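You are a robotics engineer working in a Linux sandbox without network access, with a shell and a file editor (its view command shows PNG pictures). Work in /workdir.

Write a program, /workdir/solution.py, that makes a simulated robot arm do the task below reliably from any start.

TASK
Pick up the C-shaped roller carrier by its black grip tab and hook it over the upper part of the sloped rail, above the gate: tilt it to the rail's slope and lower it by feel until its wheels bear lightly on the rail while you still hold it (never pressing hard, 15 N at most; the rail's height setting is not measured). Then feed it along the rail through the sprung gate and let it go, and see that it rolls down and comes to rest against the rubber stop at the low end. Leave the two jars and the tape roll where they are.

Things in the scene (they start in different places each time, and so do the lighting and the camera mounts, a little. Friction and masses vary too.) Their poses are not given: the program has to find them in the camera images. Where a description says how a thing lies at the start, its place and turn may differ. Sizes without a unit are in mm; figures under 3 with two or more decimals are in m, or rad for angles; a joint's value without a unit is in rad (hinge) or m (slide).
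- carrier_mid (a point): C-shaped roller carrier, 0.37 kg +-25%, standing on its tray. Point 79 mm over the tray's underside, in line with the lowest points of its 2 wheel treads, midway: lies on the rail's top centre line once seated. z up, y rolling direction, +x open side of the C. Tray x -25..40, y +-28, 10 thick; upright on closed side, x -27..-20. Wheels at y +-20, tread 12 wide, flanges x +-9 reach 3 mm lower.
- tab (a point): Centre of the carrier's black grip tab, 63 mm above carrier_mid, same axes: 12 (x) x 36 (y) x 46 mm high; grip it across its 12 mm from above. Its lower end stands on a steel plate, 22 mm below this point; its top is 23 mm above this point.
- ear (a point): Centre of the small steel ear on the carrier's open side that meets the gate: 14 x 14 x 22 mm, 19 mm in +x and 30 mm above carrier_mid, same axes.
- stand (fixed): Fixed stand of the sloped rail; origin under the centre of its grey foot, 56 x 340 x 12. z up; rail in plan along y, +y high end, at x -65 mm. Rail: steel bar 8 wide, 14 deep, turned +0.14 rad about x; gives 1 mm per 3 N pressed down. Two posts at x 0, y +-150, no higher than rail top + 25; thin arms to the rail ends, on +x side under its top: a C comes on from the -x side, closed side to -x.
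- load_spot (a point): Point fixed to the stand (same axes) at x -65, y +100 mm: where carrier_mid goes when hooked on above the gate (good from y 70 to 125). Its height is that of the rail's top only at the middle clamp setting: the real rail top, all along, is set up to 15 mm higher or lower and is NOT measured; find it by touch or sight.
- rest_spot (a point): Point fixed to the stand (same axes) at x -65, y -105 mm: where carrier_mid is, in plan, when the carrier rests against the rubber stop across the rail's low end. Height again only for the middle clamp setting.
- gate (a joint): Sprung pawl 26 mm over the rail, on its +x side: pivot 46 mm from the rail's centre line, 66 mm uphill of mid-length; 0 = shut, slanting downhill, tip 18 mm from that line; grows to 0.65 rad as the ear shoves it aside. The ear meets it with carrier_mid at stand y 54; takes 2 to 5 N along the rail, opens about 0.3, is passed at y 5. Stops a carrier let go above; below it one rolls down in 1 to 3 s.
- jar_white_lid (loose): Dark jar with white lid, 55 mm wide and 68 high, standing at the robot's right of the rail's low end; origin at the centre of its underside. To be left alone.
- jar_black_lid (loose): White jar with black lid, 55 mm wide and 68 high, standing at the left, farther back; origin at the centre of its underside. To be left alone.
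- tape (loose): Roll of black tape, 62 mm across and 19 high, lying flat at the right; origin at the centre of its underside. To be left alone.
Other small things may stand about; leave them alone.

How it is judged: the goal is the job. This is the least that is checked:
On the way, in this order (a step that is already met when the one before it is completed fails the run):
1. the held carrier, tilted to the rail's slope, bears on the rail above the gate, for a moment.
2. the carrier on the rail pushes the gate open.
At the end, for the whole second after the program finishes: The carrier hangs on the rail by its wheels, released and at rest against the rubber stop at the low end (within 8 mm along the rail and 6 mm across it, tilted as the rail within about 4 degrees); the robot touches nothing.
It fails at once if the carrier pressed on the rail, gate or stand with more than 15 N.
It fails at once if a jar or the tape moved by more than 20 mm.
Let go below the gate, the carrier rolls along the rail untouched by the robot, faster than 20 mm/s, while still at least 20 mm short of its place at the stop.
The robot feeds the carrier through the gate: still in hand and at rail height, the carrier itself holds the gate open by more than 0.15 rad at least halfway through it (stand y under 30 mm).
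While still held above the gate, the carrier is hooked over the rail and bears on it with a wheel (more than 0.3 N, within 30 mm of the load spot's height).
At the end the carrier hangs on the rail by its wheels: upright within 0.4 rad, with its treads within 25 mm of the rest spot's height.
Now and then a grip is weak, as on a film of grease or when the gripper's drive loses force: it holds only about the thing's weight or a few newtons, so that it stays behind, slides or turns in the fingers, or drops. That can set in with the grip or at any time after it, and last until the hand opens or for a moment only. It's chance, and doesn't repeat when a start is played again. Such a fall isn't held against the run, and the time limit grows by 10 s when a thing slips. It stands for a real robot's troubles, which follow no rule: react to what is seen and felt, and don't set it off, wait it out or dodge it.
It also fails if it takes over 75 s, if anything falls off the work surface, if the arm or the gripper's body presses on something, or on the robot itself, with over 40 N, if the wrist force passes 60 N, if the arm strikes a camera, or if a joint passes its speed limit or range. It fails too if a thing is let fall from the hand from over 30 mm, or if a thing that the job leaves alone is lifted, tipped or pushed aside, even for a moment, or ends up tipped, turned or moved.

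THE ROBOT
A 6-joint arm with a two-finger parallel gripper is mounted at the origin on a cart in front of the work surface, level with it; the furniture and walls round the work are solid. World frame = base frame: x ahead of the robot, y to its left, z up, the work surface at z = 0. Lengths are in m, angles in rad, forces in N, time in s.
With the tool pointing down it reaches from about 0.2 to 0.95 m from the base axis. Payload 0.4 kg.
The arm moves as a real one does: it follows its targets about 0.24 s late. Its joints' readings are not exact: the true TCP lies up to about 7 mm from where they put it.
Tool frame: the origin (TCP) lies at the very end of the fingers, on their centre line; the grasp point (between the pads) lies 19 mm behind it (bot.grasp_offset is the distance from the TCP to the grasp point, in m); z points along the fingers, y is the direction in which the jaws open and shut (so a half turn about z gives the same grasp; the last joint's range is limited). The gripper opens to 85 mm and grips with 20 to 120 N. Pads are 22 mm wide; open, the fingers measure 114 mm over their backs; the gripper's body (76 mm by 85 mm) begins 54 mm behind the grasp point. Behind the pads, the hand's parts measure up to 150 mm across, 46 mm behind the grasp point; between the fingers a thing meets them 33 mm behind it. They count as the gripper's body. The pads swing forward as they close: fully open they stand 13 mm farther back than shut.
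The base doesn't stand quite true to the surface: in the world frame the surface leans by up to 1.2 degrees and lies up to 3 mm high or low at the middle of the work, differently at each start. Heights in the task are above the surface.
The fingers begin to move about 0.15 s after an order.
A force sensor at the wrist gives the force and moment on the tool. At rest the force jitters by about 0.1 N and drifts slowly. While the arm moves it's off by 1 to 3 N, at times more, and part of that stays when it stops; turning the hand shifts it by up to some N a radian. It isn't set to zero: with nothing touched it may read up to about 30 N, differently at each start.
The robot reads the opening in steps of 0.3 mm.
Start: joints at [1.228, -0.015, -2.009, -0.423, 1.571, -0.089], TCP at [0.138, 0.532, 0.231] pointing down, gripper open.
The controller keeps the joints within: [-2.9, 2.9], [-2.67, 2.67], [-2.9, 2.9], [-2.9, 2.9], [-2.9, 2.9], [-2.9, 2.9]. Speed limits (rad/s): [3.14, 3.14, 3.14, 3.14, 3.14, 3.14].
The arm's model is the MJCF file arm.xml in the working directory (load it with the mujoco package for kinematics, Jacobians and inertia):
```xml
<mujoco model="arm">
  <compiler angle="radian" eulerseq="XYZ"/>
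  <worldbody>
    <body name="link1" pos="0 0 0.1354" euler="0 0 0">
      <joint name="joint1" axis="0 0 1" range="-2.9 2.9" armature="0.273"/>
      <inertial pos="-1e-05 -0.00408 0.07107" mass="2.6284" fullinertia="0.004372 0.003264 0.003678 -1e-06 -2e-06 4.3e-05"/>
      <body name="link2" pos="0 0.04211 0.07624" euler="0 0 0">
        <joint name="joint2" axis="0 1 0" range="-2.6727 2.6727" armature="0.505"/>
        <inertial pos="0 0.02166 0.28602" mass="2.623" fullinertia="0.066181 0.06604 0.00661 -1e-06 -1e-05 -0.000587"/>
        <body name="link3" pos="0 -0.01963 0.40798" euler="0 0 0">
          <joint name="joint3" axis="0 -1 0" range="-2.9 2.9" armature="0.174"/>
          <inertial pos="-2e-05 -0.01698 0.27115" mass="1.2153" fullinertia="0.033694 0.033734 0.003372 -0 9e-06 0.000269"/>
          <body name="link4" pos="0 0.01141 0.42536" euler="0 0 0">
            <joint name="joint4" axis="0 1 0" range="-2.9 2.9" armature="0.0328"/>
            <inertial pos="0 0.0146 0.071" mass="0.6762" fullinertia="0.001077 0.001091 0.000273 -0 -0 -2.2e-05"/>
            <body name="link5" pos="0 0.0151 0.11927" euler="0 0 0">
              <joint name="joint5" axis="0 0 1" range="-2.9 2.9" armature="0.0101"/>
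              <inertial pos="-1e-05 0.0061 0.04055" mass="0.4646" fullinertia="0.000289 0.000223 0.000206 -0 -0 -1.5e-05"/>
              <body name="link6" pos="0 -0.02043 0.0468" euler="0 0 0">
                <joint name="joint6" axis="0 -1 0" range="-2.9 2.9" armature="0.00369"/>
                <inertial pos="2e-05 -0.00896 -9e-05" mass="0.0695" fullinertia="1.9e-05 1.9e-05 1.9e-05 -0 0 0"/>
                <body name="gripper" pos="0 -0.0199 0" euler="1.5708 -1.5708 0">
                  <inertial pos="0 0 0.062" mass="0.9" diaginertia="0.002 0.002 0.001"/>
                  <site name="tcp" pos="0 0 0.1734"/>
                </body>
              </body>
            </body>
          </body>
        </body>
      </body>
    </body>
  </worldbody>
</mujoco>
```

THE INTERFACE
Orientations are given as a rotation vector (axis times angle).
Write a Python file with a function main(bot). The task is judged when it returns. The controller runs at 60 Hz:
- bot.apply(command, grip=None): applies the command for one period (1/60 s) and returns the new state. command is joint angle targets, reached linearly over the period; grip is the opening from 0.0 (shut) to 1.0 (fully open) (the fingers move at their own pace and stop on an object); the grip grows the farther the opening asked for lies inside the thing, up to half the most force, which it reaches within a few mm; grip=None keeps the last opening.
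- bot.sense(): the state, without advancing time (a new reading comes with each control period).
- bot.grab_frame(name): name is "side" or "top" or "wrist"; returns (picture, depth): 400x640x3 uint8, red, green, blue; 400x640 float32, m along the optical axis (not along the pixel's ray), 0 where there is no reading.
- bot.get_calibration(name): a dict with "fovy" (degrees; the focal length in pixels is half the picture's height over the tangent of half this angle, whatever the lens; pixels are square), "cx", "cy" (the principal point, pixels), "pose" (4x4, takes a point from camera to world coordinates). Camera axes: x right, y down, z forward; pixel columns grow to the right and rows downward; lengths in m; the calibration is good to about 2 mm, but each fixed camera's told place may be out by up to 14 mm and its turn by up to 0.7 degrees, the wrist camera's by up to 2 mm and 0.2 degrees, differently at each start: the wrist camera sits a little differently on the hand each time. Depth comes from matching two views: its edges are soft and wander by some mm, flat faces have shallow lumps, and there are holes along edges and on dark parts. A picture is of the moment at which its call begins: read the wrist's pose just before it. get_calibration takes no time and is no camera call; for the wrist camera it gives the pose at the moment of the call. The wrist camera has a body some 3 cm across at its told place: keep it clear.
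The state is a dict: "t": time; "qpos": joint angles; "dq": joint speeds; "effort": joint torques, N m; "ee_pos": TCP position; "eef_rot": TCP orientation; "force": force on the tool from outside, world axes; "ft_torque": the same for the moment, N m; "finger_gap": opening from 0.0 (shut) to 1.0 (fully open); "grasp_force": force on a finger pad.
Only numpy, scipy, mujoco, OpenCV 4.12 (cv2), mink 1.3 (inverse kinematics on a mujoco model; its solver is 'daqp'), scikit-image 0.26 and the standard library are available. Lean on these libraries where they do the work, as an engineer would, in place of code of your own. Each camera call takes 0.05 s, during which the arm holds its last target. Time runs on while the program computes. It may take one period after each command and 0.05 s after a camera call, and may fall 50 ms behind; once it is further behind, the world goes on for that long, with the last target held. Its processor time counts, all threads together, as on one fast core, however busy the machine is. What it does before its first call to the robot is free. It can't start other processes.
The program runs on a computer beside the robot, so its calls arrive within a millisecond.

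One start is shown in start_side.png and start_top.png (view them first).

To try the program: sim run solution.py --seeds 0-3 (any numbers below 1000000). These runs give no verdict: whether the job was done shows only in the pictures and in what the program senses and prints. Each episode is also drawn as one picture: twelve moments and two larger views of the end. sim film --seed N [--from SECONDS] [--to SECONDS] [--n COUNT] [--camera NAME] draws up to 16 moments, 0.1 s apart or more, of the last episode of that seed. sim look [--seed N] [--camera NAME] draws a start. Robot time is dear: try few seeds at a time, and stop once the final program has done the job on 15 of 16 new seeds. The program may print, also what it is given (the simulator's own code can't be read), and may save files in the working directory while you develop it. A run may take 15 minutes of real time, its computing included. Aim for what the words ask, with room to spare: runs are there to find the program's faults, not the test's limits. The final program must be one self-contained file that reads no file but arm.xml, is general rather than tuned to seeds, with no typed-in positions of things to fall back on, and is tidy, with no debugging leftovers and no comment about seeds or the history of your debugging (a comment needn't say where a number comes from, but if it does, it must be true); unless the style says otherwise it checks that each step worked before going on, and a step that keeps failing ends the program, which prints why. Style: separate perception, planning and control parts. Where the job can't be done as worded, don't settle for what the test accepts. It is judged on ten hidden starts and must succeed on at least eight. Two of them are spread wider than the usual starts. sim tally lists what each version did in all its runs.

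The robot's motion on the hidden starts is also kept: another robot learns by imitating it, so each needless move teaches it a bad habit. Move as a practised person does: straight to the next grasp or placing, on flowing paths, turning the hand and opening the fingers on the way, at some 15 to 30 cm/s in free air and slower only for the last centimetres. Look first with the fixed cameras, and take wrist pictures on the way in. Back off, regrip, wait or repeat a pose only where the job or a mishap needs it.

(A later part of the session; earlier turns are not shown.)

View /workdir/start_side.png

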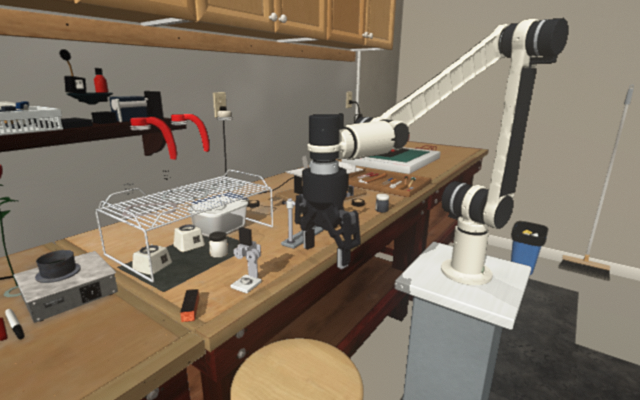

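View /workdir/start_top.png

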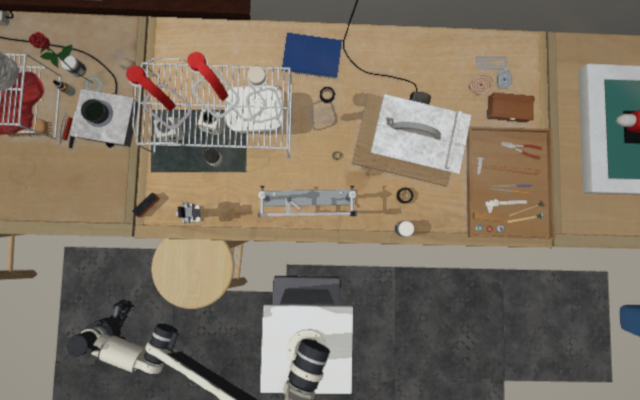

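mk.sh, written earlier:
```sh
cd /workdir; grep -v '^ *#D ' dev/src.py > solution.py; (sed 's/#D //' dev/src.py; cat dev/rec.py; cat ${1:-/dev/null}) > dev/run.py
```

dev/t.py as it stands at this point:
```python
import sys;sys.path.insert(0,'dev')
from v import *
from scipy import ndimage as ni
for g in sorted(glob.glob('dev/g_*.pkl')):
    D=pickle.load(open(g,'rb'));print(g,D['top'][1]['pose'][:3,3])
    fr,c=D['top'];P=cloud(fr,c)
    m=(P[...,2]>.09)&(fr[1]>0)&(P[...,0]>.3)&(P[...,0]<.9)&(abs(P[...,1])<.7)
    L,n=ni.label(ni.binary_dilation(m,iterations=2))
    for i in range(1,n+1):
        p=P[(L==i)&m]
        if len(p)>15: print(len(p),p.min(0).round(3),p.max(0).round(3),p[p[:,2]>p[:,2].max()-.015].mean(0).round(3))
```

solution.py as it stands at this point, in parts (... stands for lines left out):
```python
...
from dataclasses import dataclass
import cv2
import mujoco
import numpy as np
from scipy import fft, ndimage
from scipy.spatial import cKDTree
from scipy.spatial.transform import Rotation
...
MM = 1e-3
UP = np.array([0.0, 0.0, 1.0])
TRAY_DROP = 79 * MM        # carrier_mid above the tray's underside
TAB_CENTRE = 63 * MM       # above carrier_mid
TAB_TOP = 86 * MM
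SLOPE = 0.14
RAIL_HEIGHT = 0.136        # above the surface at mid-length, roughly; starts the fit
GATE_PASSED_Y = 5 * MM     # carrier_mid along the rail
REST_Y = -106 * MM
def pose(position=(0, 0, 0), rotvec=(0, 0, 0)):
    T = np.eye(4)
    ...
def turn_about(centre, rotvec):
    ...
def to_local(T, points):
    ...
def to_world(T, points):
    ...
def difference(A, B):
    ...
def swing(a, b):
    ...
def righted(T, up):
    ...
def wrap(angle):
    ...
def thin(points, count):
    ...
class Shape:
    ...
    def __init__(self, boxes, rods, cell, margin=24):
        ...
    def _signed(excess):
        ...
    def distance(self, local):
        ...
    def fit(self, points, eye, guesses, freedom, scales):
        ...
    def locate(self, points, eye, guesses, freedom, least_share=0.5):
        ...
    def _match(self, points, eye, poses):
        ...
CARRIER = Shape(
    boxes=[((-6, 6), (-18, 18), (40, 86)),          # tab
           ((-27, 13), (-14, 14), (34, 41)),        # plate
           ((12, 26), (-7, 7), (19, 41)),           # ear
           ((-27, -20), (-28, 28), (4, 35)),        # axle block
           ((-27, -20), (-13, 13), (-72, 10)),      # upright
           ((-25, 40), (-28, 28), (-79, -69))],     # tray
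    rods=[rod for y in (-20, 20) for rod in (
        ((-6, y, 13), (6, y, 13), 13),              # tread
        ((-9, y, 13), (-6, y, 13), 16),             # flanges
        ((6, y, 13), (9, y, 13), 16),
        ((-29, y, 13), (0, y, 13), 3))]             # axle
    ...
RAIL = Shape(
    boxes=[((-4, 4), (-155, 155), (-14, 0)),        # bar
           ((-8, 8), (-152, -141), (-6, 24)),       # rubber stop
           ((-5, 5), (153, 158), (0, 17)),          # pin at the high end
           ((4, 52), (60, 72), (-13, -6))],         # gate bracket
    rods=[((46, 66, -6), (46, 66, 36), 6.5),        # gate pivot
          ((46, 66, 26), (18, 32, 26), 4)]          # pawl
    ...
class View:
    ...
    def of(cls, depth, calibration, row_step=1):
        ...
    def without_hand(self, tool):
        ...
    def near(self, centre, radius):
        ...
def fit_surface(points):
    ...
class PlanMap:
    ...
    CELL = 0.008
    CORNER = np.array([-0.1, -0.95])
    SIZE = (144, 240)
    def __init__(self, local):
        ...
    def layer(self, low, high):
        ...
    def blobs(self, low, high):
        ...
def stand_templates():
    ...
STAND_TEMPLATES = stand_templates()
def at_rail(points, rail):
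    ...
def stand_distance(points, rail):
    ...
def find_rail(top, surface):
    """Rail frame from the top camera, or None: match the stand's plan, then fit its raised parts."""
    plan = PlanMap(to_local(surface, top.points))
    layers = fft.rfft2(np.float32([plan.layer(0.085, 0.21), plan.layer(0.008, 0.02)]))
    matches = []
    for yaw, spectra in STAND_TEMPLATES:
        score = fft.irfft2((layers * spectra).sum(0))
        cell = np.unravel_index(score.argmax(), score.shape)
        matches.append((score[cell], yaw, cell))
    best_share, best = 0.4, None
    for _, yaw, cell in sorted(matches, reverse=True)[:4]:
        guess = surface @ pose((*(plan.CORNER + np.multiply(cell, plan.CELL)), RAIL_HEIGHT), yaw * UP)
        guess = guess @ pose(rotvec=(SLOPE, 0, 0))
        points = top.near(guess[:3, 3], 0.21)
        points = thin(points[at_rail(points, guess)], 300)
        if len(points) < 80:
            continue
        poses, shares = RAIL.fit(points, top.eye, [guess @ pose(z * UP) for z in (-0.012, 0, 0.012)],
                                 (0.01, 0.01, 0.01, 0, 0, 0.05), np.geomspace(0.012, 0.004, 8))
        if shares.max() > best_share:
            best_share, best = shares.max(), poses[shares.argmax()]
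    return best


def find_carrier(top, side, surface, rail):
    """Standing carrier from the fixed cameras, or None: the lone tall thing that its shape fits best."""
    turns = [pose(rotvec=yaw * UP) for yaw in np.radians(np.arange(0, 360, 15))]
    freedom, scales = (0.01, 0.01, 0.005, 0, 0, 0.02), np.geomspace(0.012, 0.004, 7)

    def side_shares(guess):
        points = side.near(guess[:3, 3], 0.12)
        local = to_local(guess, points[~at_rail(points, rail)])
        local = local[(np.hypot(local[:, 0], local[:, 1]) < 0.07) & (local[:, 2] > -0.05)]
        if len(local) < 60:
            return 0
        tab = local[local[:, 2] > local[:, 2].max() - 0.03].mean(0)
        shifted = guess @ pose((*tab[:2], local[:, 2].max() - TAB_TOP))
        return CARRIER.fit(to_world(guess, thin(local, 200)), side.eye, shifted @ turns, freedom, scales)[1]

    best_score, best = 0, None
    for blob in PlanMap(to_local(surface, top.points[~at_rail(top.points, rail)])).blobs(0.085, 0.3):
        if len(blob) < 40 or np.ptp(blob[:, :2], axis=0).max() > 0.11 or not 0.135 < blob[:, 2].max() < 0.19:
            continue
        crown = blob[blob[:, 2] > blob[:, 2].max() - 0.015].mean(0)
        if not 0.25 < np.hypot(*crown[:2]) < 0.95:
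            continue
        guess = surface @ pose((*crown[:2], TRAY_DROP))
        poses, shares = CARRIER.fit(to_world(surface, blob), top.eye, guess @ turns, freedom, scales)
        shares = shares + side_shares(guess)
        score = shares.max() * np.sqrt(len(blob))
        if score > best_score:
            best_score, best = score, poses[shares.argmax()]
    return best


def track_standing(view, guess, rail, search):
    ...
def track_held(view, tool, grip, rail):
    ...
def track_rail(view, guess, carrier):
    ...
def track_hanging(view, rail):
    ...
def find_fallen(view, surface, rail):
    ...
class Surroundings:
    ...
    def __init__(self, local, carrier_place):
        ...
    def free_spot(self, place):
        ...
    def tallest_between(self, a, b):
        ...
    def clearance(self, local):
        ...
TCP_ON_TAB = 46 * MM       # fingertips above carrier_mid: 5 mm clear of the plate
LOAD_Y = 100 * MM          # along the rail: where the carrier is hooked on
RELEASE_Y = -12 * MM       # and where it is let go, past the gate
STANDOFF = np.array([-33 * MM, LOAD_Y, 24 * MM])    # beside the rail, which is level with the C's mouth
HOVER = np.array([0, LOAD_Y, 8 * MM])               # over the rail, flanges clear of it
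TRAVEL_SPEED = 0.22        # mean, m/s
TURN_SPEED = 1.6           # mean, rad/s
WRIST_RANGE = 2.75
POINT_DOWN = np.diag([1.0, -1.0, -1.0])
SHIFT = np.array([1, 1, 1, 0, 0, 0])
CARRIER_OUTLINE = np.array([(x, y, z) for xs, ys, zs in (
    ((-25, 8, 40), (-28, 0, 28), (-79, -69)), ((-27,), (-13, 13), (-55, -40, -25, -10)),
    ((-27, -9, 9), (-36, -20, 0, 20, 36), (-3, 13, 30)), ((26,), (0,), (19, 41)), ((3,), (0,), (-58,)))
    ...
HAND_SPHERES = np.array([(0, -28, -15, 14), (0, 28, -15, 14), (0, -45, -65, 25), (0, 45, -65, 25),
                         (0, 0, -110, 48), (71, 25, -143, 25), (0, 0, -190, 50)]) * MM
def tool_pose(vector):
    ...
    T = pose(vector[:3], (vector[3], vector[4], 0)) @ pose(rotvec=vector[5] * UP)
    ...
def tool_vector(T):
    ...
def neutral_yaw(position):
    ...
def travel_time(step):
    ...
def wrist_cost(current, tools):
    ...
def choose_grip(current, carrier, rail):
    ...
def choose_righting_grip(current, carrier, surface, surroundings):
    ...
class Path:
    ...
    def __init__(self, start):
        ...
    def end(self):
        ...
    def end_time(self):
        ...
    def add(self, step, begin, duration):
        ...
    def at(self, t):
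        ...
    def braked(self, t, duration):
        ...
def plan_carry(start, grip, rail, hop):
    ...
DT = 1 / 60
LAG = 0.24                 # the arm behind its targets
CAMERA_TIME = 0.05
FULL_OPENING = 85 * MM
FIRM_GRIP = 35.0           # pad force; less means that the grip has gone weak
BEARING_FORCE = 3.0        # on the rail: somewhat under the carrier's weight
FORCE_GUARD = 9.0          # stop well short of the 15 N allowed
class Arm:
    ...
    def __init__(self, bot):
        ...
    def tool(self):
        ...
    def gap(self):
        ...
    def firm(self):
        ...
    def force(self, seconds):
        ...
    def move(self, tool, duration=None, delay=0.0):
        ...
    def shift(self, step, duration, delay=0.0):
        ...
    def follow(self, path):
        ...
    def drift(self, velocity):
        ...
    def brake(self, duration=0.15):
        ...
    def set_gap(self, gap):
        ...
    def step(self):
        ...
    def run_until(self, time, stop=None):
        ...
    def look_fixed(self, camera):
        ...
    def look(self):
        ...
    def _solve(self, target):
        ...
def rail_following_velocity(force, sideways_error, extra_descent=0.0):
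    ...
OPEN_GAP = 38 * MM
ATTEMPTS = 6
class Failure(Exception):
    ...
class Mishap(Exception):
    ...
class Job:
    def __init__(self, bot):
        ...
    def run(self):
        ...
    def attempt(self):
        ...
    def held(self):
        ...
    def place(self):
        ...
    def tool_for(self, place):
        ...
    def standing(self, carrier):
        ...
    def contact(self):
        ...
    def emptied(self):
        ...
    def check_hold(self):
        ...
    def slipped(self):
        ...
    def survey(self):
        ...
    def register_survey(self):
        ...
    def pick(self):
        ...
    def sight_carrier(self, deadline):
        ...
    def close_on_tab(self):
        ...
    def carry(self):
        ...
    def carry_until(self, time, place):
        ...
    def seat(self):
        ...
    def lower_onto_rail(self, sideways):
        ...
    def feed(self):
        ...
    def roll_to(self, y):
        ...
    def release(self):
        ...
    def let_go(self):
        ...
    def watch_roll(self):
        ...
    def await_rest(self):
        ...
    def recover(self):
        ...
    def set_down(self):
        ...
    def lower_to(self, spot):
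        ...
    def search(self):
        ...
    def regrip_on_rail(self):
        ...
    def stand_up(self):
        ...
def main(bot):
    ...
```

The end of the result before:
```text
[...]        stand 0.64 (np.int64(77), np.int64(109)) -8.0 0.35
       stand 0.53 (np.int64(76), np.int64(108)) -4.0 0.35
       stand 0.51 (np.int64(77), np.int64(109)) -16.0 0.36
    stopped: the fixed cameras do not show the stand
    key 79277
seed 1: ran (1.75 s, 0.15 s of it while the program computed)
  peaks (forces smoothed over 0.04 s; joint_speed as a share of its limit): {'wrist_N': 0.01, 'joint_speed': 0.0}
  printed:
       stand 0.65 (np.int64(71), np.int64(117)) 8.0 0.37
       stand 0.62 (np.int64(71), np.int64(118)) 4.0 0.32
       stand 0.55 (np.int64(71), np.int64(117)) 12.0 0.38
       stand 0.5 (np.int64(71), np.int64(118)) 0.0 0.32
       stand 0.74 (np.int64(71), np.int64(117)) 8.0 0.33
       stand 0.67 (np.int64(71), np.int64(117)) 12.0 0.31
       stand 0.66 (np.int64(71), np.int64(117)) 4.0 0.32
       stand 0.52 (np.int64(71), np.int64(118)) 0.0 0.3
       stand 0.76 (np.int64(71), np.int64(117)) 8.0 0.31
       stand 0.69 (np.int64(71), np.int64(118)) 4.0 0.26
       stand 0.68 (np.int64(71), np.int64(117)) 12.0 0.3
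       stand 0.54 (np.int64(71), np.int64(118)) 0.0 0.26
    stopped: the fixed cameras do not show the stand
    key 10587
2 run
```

```bash
cd /workdir; cat > dev/t2.py <<'E'
import sys;sys.path.insert(0,'.')
from solution import *
import pickle,glob
for g in sorted(glob.glob('dev/g_*.pkl')):
    D=pickle.load(open(g,'rb'));top=View.of(D['top'][0][1],D['top'][1]);S=fit_surface(top.points)
    plan=PlanMap(to_local(S,top.points));layers=fft.rfft2(np.float32([plan.layer(0.085, 0.21), plan.layer(0.008, 0.02)]));M=[]
    for yaw,sp in STAND_TEMPLATES:
        sc=fft.irfft2((layers*sp).sum(0));cell=np.unravel_index(sc.argmax(),sc.shape);M.append((sc[cell],yaw,cell))
    M.sort(reverse=True);b=M[0];o=[m for m in M if np.hypot(*np.subtract(m[2],b[2]))>20 or abs(wrap(m[1]-b[1]))>.3][0]
    out=[]
    for s,yaw,cell in(b,o):
        guess=S@pose((*(plan.CORNER+np.multiply(cell,plan.CELL)),RAIL_HEIGHT),yaw*UP)@pose(rotvec=(SLOPE,0,0));p=top.near(guess[:3,3],.21);p=thin(p[at_rail(p,guess)],300)
        P,sh=RAIL.fit(p,top.eye,[guess@pose(z*UP) for z in(-.012,0,.012)],(0.01, 0.01, 0.01, 0, 0, 0.05), np.geomspace(0.012, 0.004, 8))
        out+=[round(float(s),2),round(np.degrees(yaw)),guess[:2,3].round(2),len(p),sh.max().round(2),'|']
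    print(*out)
E
python dev/t2.py
```

```text
0.63 -8 [ 0.44 -0.06] 162 0.36 | 0.49 -88 [0.83 0.95] 278 0.06 |
0.77 -8 [ 0.52 -0.08] 231 0.34 | 0.46 -88 [0.84 0.95] 230 0.05 |
0.71 4 [0.5  0.04] 150 0.28 | 0.38 -84 [0.81 0.95] 243 0.07 |
0.65 8 [ 0.47 -0.01] 153 0.37 | 0.37 -92 [0.8  0.96] 276 0.05 |
0.68 -4 [ 0.49 -0.05] 107 0.4 | 0.49 -88 [0.82 0.95] 236 0.04 |
0.79 -8 [0.47 0.03] 220 0.31 | 0.43 -84 [0.81 0.95] 248 0.06 |
0.64 -4 [ 0.45 -0.01] 188 0.39 | 0.42 -92 [0.76 0.95] 273 0.05 |
0.75 -4 [0.54 0.05] 194 0.23 | 0.43 -88 [0.81 0.95] 246 0.04 |
0.73 -8 [0.5  0.05] 180 0.26 | 0.43 -92 [0.82 0.95] 237 0.07 |
0.74 4 [0.55 0.08] 239 0.27 | 0.39 -88 [0.77 0.96] 211 0.06 |
0.75 -8 [ 0.43 -0.01] 143 0.3 | 0.44 -88 [0.8  0.96] 236 0.07 |
0.67 4 [0.52 0.07] 180 0.33 | 0.42 -84 [0.83 0.95] 288 0.04 |
0.69 8 [ 0.47 -0.07] 203 0.35 | 0.37 -92 [0.8  0.96] 204 0.09 |
0.66 -4 [ 0.46 -0.01] 146 0.32 | 0.4 -88 [0.77 0.95] 224 0.08 |
0.66 -8 [0.46 0.14] 153 0.37 | 0.4 -92 [0.76 0.95] 268 0.1 |
0.82 -8 [ 0.5  -0.03] 243 0.29 | 0.49 -88 [0.8  0.95] 228 0.07 |
```

```bash
cd /workdir; python - <<'E'
s=open('dev/src.py').read()
a=s.index("    matches = []\n");b=s.index("def find_carrier")
s=s[:a]+'''    in_reach = np.linalg.norm(np.moveaxis(np.indices(plan.SIZE), 0, -1) * plan.CELL + plan.CORNER, axis=-1) < 0.9
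    matches = []
    for yaw, spectra in STAND_TEMPLATES:
        score = fft.irfft2((layers * spectra).sum(0)) * in_reach
        cell = np.unravel_index(score.argmax(), score.shape)
        matches.append((score[cell], yaw, cell))
    score, yaw, cell = max(matches)
    if score < 0.4:
        return None
    guess = surface @ pose((*(plan.CORNER + np.multiply(cell, plan.CELL)), RAIL_HEIGHT), yaw * UP)
    guess = guess @ pose(rotvec=(SLOPE, 0, 0))
    poses, shares = RAIL.fit(thin(top.points[at_rail(top.points, guess)], 400), top.eye,
                             [guess @ pose(z * UP) for z in (-0.012, 0, 0.012)],
                             (0.01, 0.01, 0.01, 0, 0, 0.05), np.geomspace(0.012, 0.004, 8))
    return poses[shares.argmax()]


'''+s[b:]
open('dev/src.py','w').write(s)
E
sh dev/mk.sh; sim run dev/run.py --seeds 0-1
```

```text
seed 0: ran (15.37 s, 0.07 s of it while the program computed)
  peaks (forces smoothed over 0.04 s; joint_speed as a share of its limit): {'wrist_N': 4.28, 'joint_speed': 0.71}
  printed:
          share 1572 [0.9]
          share 1066 [0.88]
          share 936 [0.9]
          share 2812 [0.55]
          share 1080 [0.91]
    t 3.39 [ -69.1  546.8 -139.1] grip [ 1.8 -0.1 46.9] slip [0. 0.] 62
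    carry plan 0.4 0.01806546455807899 3.4728943848472245 0.07210395418287888
          share 2833 [0.5]
          share 1092 [0.93]
    t 3.73 [ -69.7  546.3 -139. ] grip [ 1.3 -0.  46.9] slip [0.5 0.3] 61
          share 1620 [0.89]
    t 4.06 [ -69.6  547.9 -116.4] grip [ 1.9  0.  46.7] slip [0.3 0.9] 61
          share 1586 [0.9]
    t 4.39 [-68.7 554.3 -80. ] grip [ 1.4  0.2 46.8] slip [0.5 1. ] 61
          share 1553 [0.91]
    t 4.72 [-69.5 554.5 -67.1] grip [ 1.1  0.  46.8] slip [0.7 0.8] 61
          share 1535 [0.92]
    t 5.06 [-67.4 530.6 -56.7] grip [ 1.4 -0.1 46.7] slip [0.4 0.7] 60
          share 1539 [0.9]
    t 5.39 [-62.  469.3 -42.6] grip [ 1.7 -0.  46.8] slip [0.2 0.5] 60
          share 1571 [0.9]
    t 5.72 [-54.4 382.9 -24.4] grip [ 1.5 -0.1 46.8] slip [0.3 0.3] 60
          share 334 [0.71]
          share 1543 [0.9]
    t 6.06 [-45.1 287.3  -4.7] grip [ 1.3  0.1 46.7] slip [0.6 0.6] 60
          share 218 [0.75]
          share 1550 [0.9]
    t 6.39 [-37.5 195.3  12.1] grip [ 1.9 -0.  46.6] slip [0.4 0.6] 61
          share 1573 [0.8]
       rail 367 [ 50. 138.] [-2.8  9.6  9.4] [0.06 0.   0.33]
          share 1462 [0.9]
    t 6.72 [-30.2 123.1  14.7] grip [ 1.5 -0.1 46.7] slip [0.4 0.5] 61
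          share 1844 [0.86]
       rail 673 [-17. 126.] [-0.2  0.2  0.4] [-0.14 -0.    0.08]
          share 1470 [0.9]
    t 7.06 [-29.8 101.8  23.1] grip [ 1.2  0.1 46.7] slip [0.7 0.7] 61
          share 1616 [0.85]
       rail 653 [-36. 108.] [-0.1 -1.3  0.2] [-0.11  0.    0.  ]
          share 1491 [0.9]
    t 7.39 [-13.1 102.   21.7] grip [ 1.5 -0.  46.7] slip [0.4 0.6] 61
          share 1251 [0.87]
       rail 506 [-35.  53.] [ 0.6 -0.4  0.2] [ 0.21 -0.   -0.25]
          share 1433 [0.9]
    t 7.66 [ -3.  101.7  14.2] grip [ 1.5  0.  46.8] slip [0.4 0.6] 61
          share 1315 [0.88]
       rail 520 [-34.  53.] [-0.2  0.6 -0.1] [-0.05  0.    0.17]
          share 1419 [0.91]
    t 9.71 [  0.3 100.1  -1. ] grip [ 1.5 -0.  46.7] slip [0.4 0.5] 61
    seated 9.7083 [  0.3 100.1  -1. ] [-0.5 -0.5  2.9]
          share 1378 [0.92]
    t 10.28 [-0.3 96.6 -1.5] grip [ 1.9 -0.2 46.7] slip [0.5 0.1] 61
          share 1425 [0.9]
    t 10.79 [-0.6 77.9 -1.4] grip [ 2.1  0.  46.7] slip [0.6 0.4] 61
          share 1472 [0.91]
    t 11.31 [-1.1 52.3 -0.8] grip [ 1.8 -0.1 46.7] slip [0.4 0. ] 61
          share 1497 [0.91]
    t 11.82 [ 0.2 15.  -0.8] grip [ 1.4 -0.1 46.7] slip [0.1 0. ] 61
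          share 1499 [0.91]
    t 12.34 [ 0.5 -6.  -0.9] grip [ 1.4 -0.1 46.7] slip [0.1 0.1] 61
          share 1505 [0.9]
    t 12.54 [ 0.3 -9.7 -0.9] grip [ 1.5 -0.1 46.6] slip [0.2 0.2] 61
          share 1354 [0.91]
          share 1163 [0.9]
    rest 14.025 [  -0.2 -105.6   -0.2] [-0.2  0.4 -0.1]
    done: the carrier hangs on the rail, at rest against the stop
    key 79277
seed 1: ran (15.22 s, 0.07 s of it while the program computed)
  peaks (forces smoothed over 0.04 s; joint_speed as a share of its limit): {'wrist_N': 7.68, 'joint_speed': 0.74}
  printed:
          share 1187 [0.89]
          share 1032 [0.89]
          share 3231 [0.56]
          share 1162 [0.93]
    t 3.62 [  85.8  339.1 -102.1] grip [ 1.  -1.  46.9] slip [0. 0.] 62
    carry plan 0.6000000000000001 0.01636042959751627 2.704428920619266 0.07110732389755083
          share 3217 [0.56]
          share 1172 [0.93]
    t 3.96 [  85.6  339.1 -102. ] grip [ 1.1 -1.1 46.9] slip [0.2 0.1] 61
          share 1982 [0.88]
    t 4.29 [ 83.7 341.9 -78.7] grip [ 0.9 -1.1 46.6] slip [0.4 0.3] 60
          share 1962 [0.88]
    t 4.62 [ 83.2 347.  -43.1] grip [ 1.  -1.1 46.6] slip [0.3 0.2] 60
          share 695 [0.69]
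          share 1965 [0.87]
    t 4.96 [ 69.4 350.4 -26.8] grip [ 0.9 -1.1 46.6] slip [0.3 0.2] 61
          share 837 [0.59]
          share 1959 [0.88]
    t 5.29 [ 38.5 342.1 -19.6] grip [ 0.9 -1.1 46.6] slip [0.3 0.2] 61
          share 1231 [0.7]
       rail 189 [ 48. 137.] [-1.9  0.7  2. ] [-0.34  0.   -0.77]
          share 1954 [0.88]
    t 5.62 [  4.6 285.5  -5.7] grip [ 0.9 -1.  46.5] slip [0.4 0.1] 61
          share 278 [0.78]
          share 1976 [0.87]
    t 5.96 [-20.1 200.1  12. ] grip [ 0.9 -1.  46.6] slip [0.3 0.1] 61
          share 257 [0.66]
          share 1640 [0.89]
    t 6.21 [-28.3 142.6  21.4] grip [ 1.  -1.1 46.6] slip [0.3 0.1] 61
          share 507 [0.71]
       rail 80 [-22. 137.] [-2.4 -2.1  1.1] [ 0.28 -0.   -0.23]
          share 1674 [0.87]
    t 6.54 [-28.2 105.8  24.5] grip [ 0.9 -1.  46.6] slip [0.4 0.2] 61
          share 954 [0.79]
       rail 186 [-46. 137.] [-0.6 -0.4  0.1] [-0.14 -0.    0.37]
          share 1735 [0.89]
    t 6.88 [-11.7 100.6  22.4] grip [ 1.  -1.1 46.5] slip [0.4 0.3] 61
          share 861 [0.8]
       rail 169 [ 94. 138.] [0.8 0.6 0. ] [-0.13  0.    0.89]
          share 1948 [0.87]
    t 7.14 [-2.3 99.2 15.1] grip [ 0.9 -1.  46.6] slip [0.3 0. ] 61
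          share 674 [0.76]
          share 1925 [0.88]
    t 9.28 [ 0.3 98.1 -1. ] grip [ 0.9 -1.1 46.6] slip [0.4 0.3] 61
    seated 9.275 [ 0.3 98.1 -1. ] [0.4 0.3 2.6]
          share 1906 [0.86]
    t 9.84 [ 0.1 97.1 -1.5] grip [ 1.  -1.1 46.5] slip [0.2 0. ] 61
          share 1927 [0.87]
    t 10.36 [-0.7 77.7 -2.2] grip [ 0.7 -1.  46.6] slip [0.2 0.2] 61
          share 1599 [0.9]
    t 10.88 [-0.7 51.6 -2.1] grip [ 1.  -1.  46.7] slip [0.2 0.4] 61
          share 1818 [0.85]
    t 11.39 [-1.3 14.3 -0.8] grip [ 1.  -1.1 46.6] slip [0.1 0.1] 61
          share 1776 [0.89]
    t 11.91 [-1.6 -6.1 -1.5] grip [ 1.2 -1.  46.6] slip [0.4 0.1] 61
          share 1820 [0.88]
    t 12.07 [-1.6 -9.6 -1.5] grip [ 1.1 -1.1 46.6] slip [0.2 0.1] 61
          share 1012 [0.9]
          share 914 [0.9]
          share 883 [0.89]
    rest 13.875 [  -3.6 -105.7   -1.6] [ 0.4 -0.  -0.2]
    done: the carrier hangs on the rail, at rest against the stop
    key 10587
seed 0 drawn, picture: /workdir/pics/film_23_0.png
seed 1 drawn, picture: /workdir/pics/film_23_1.png
2 run
```

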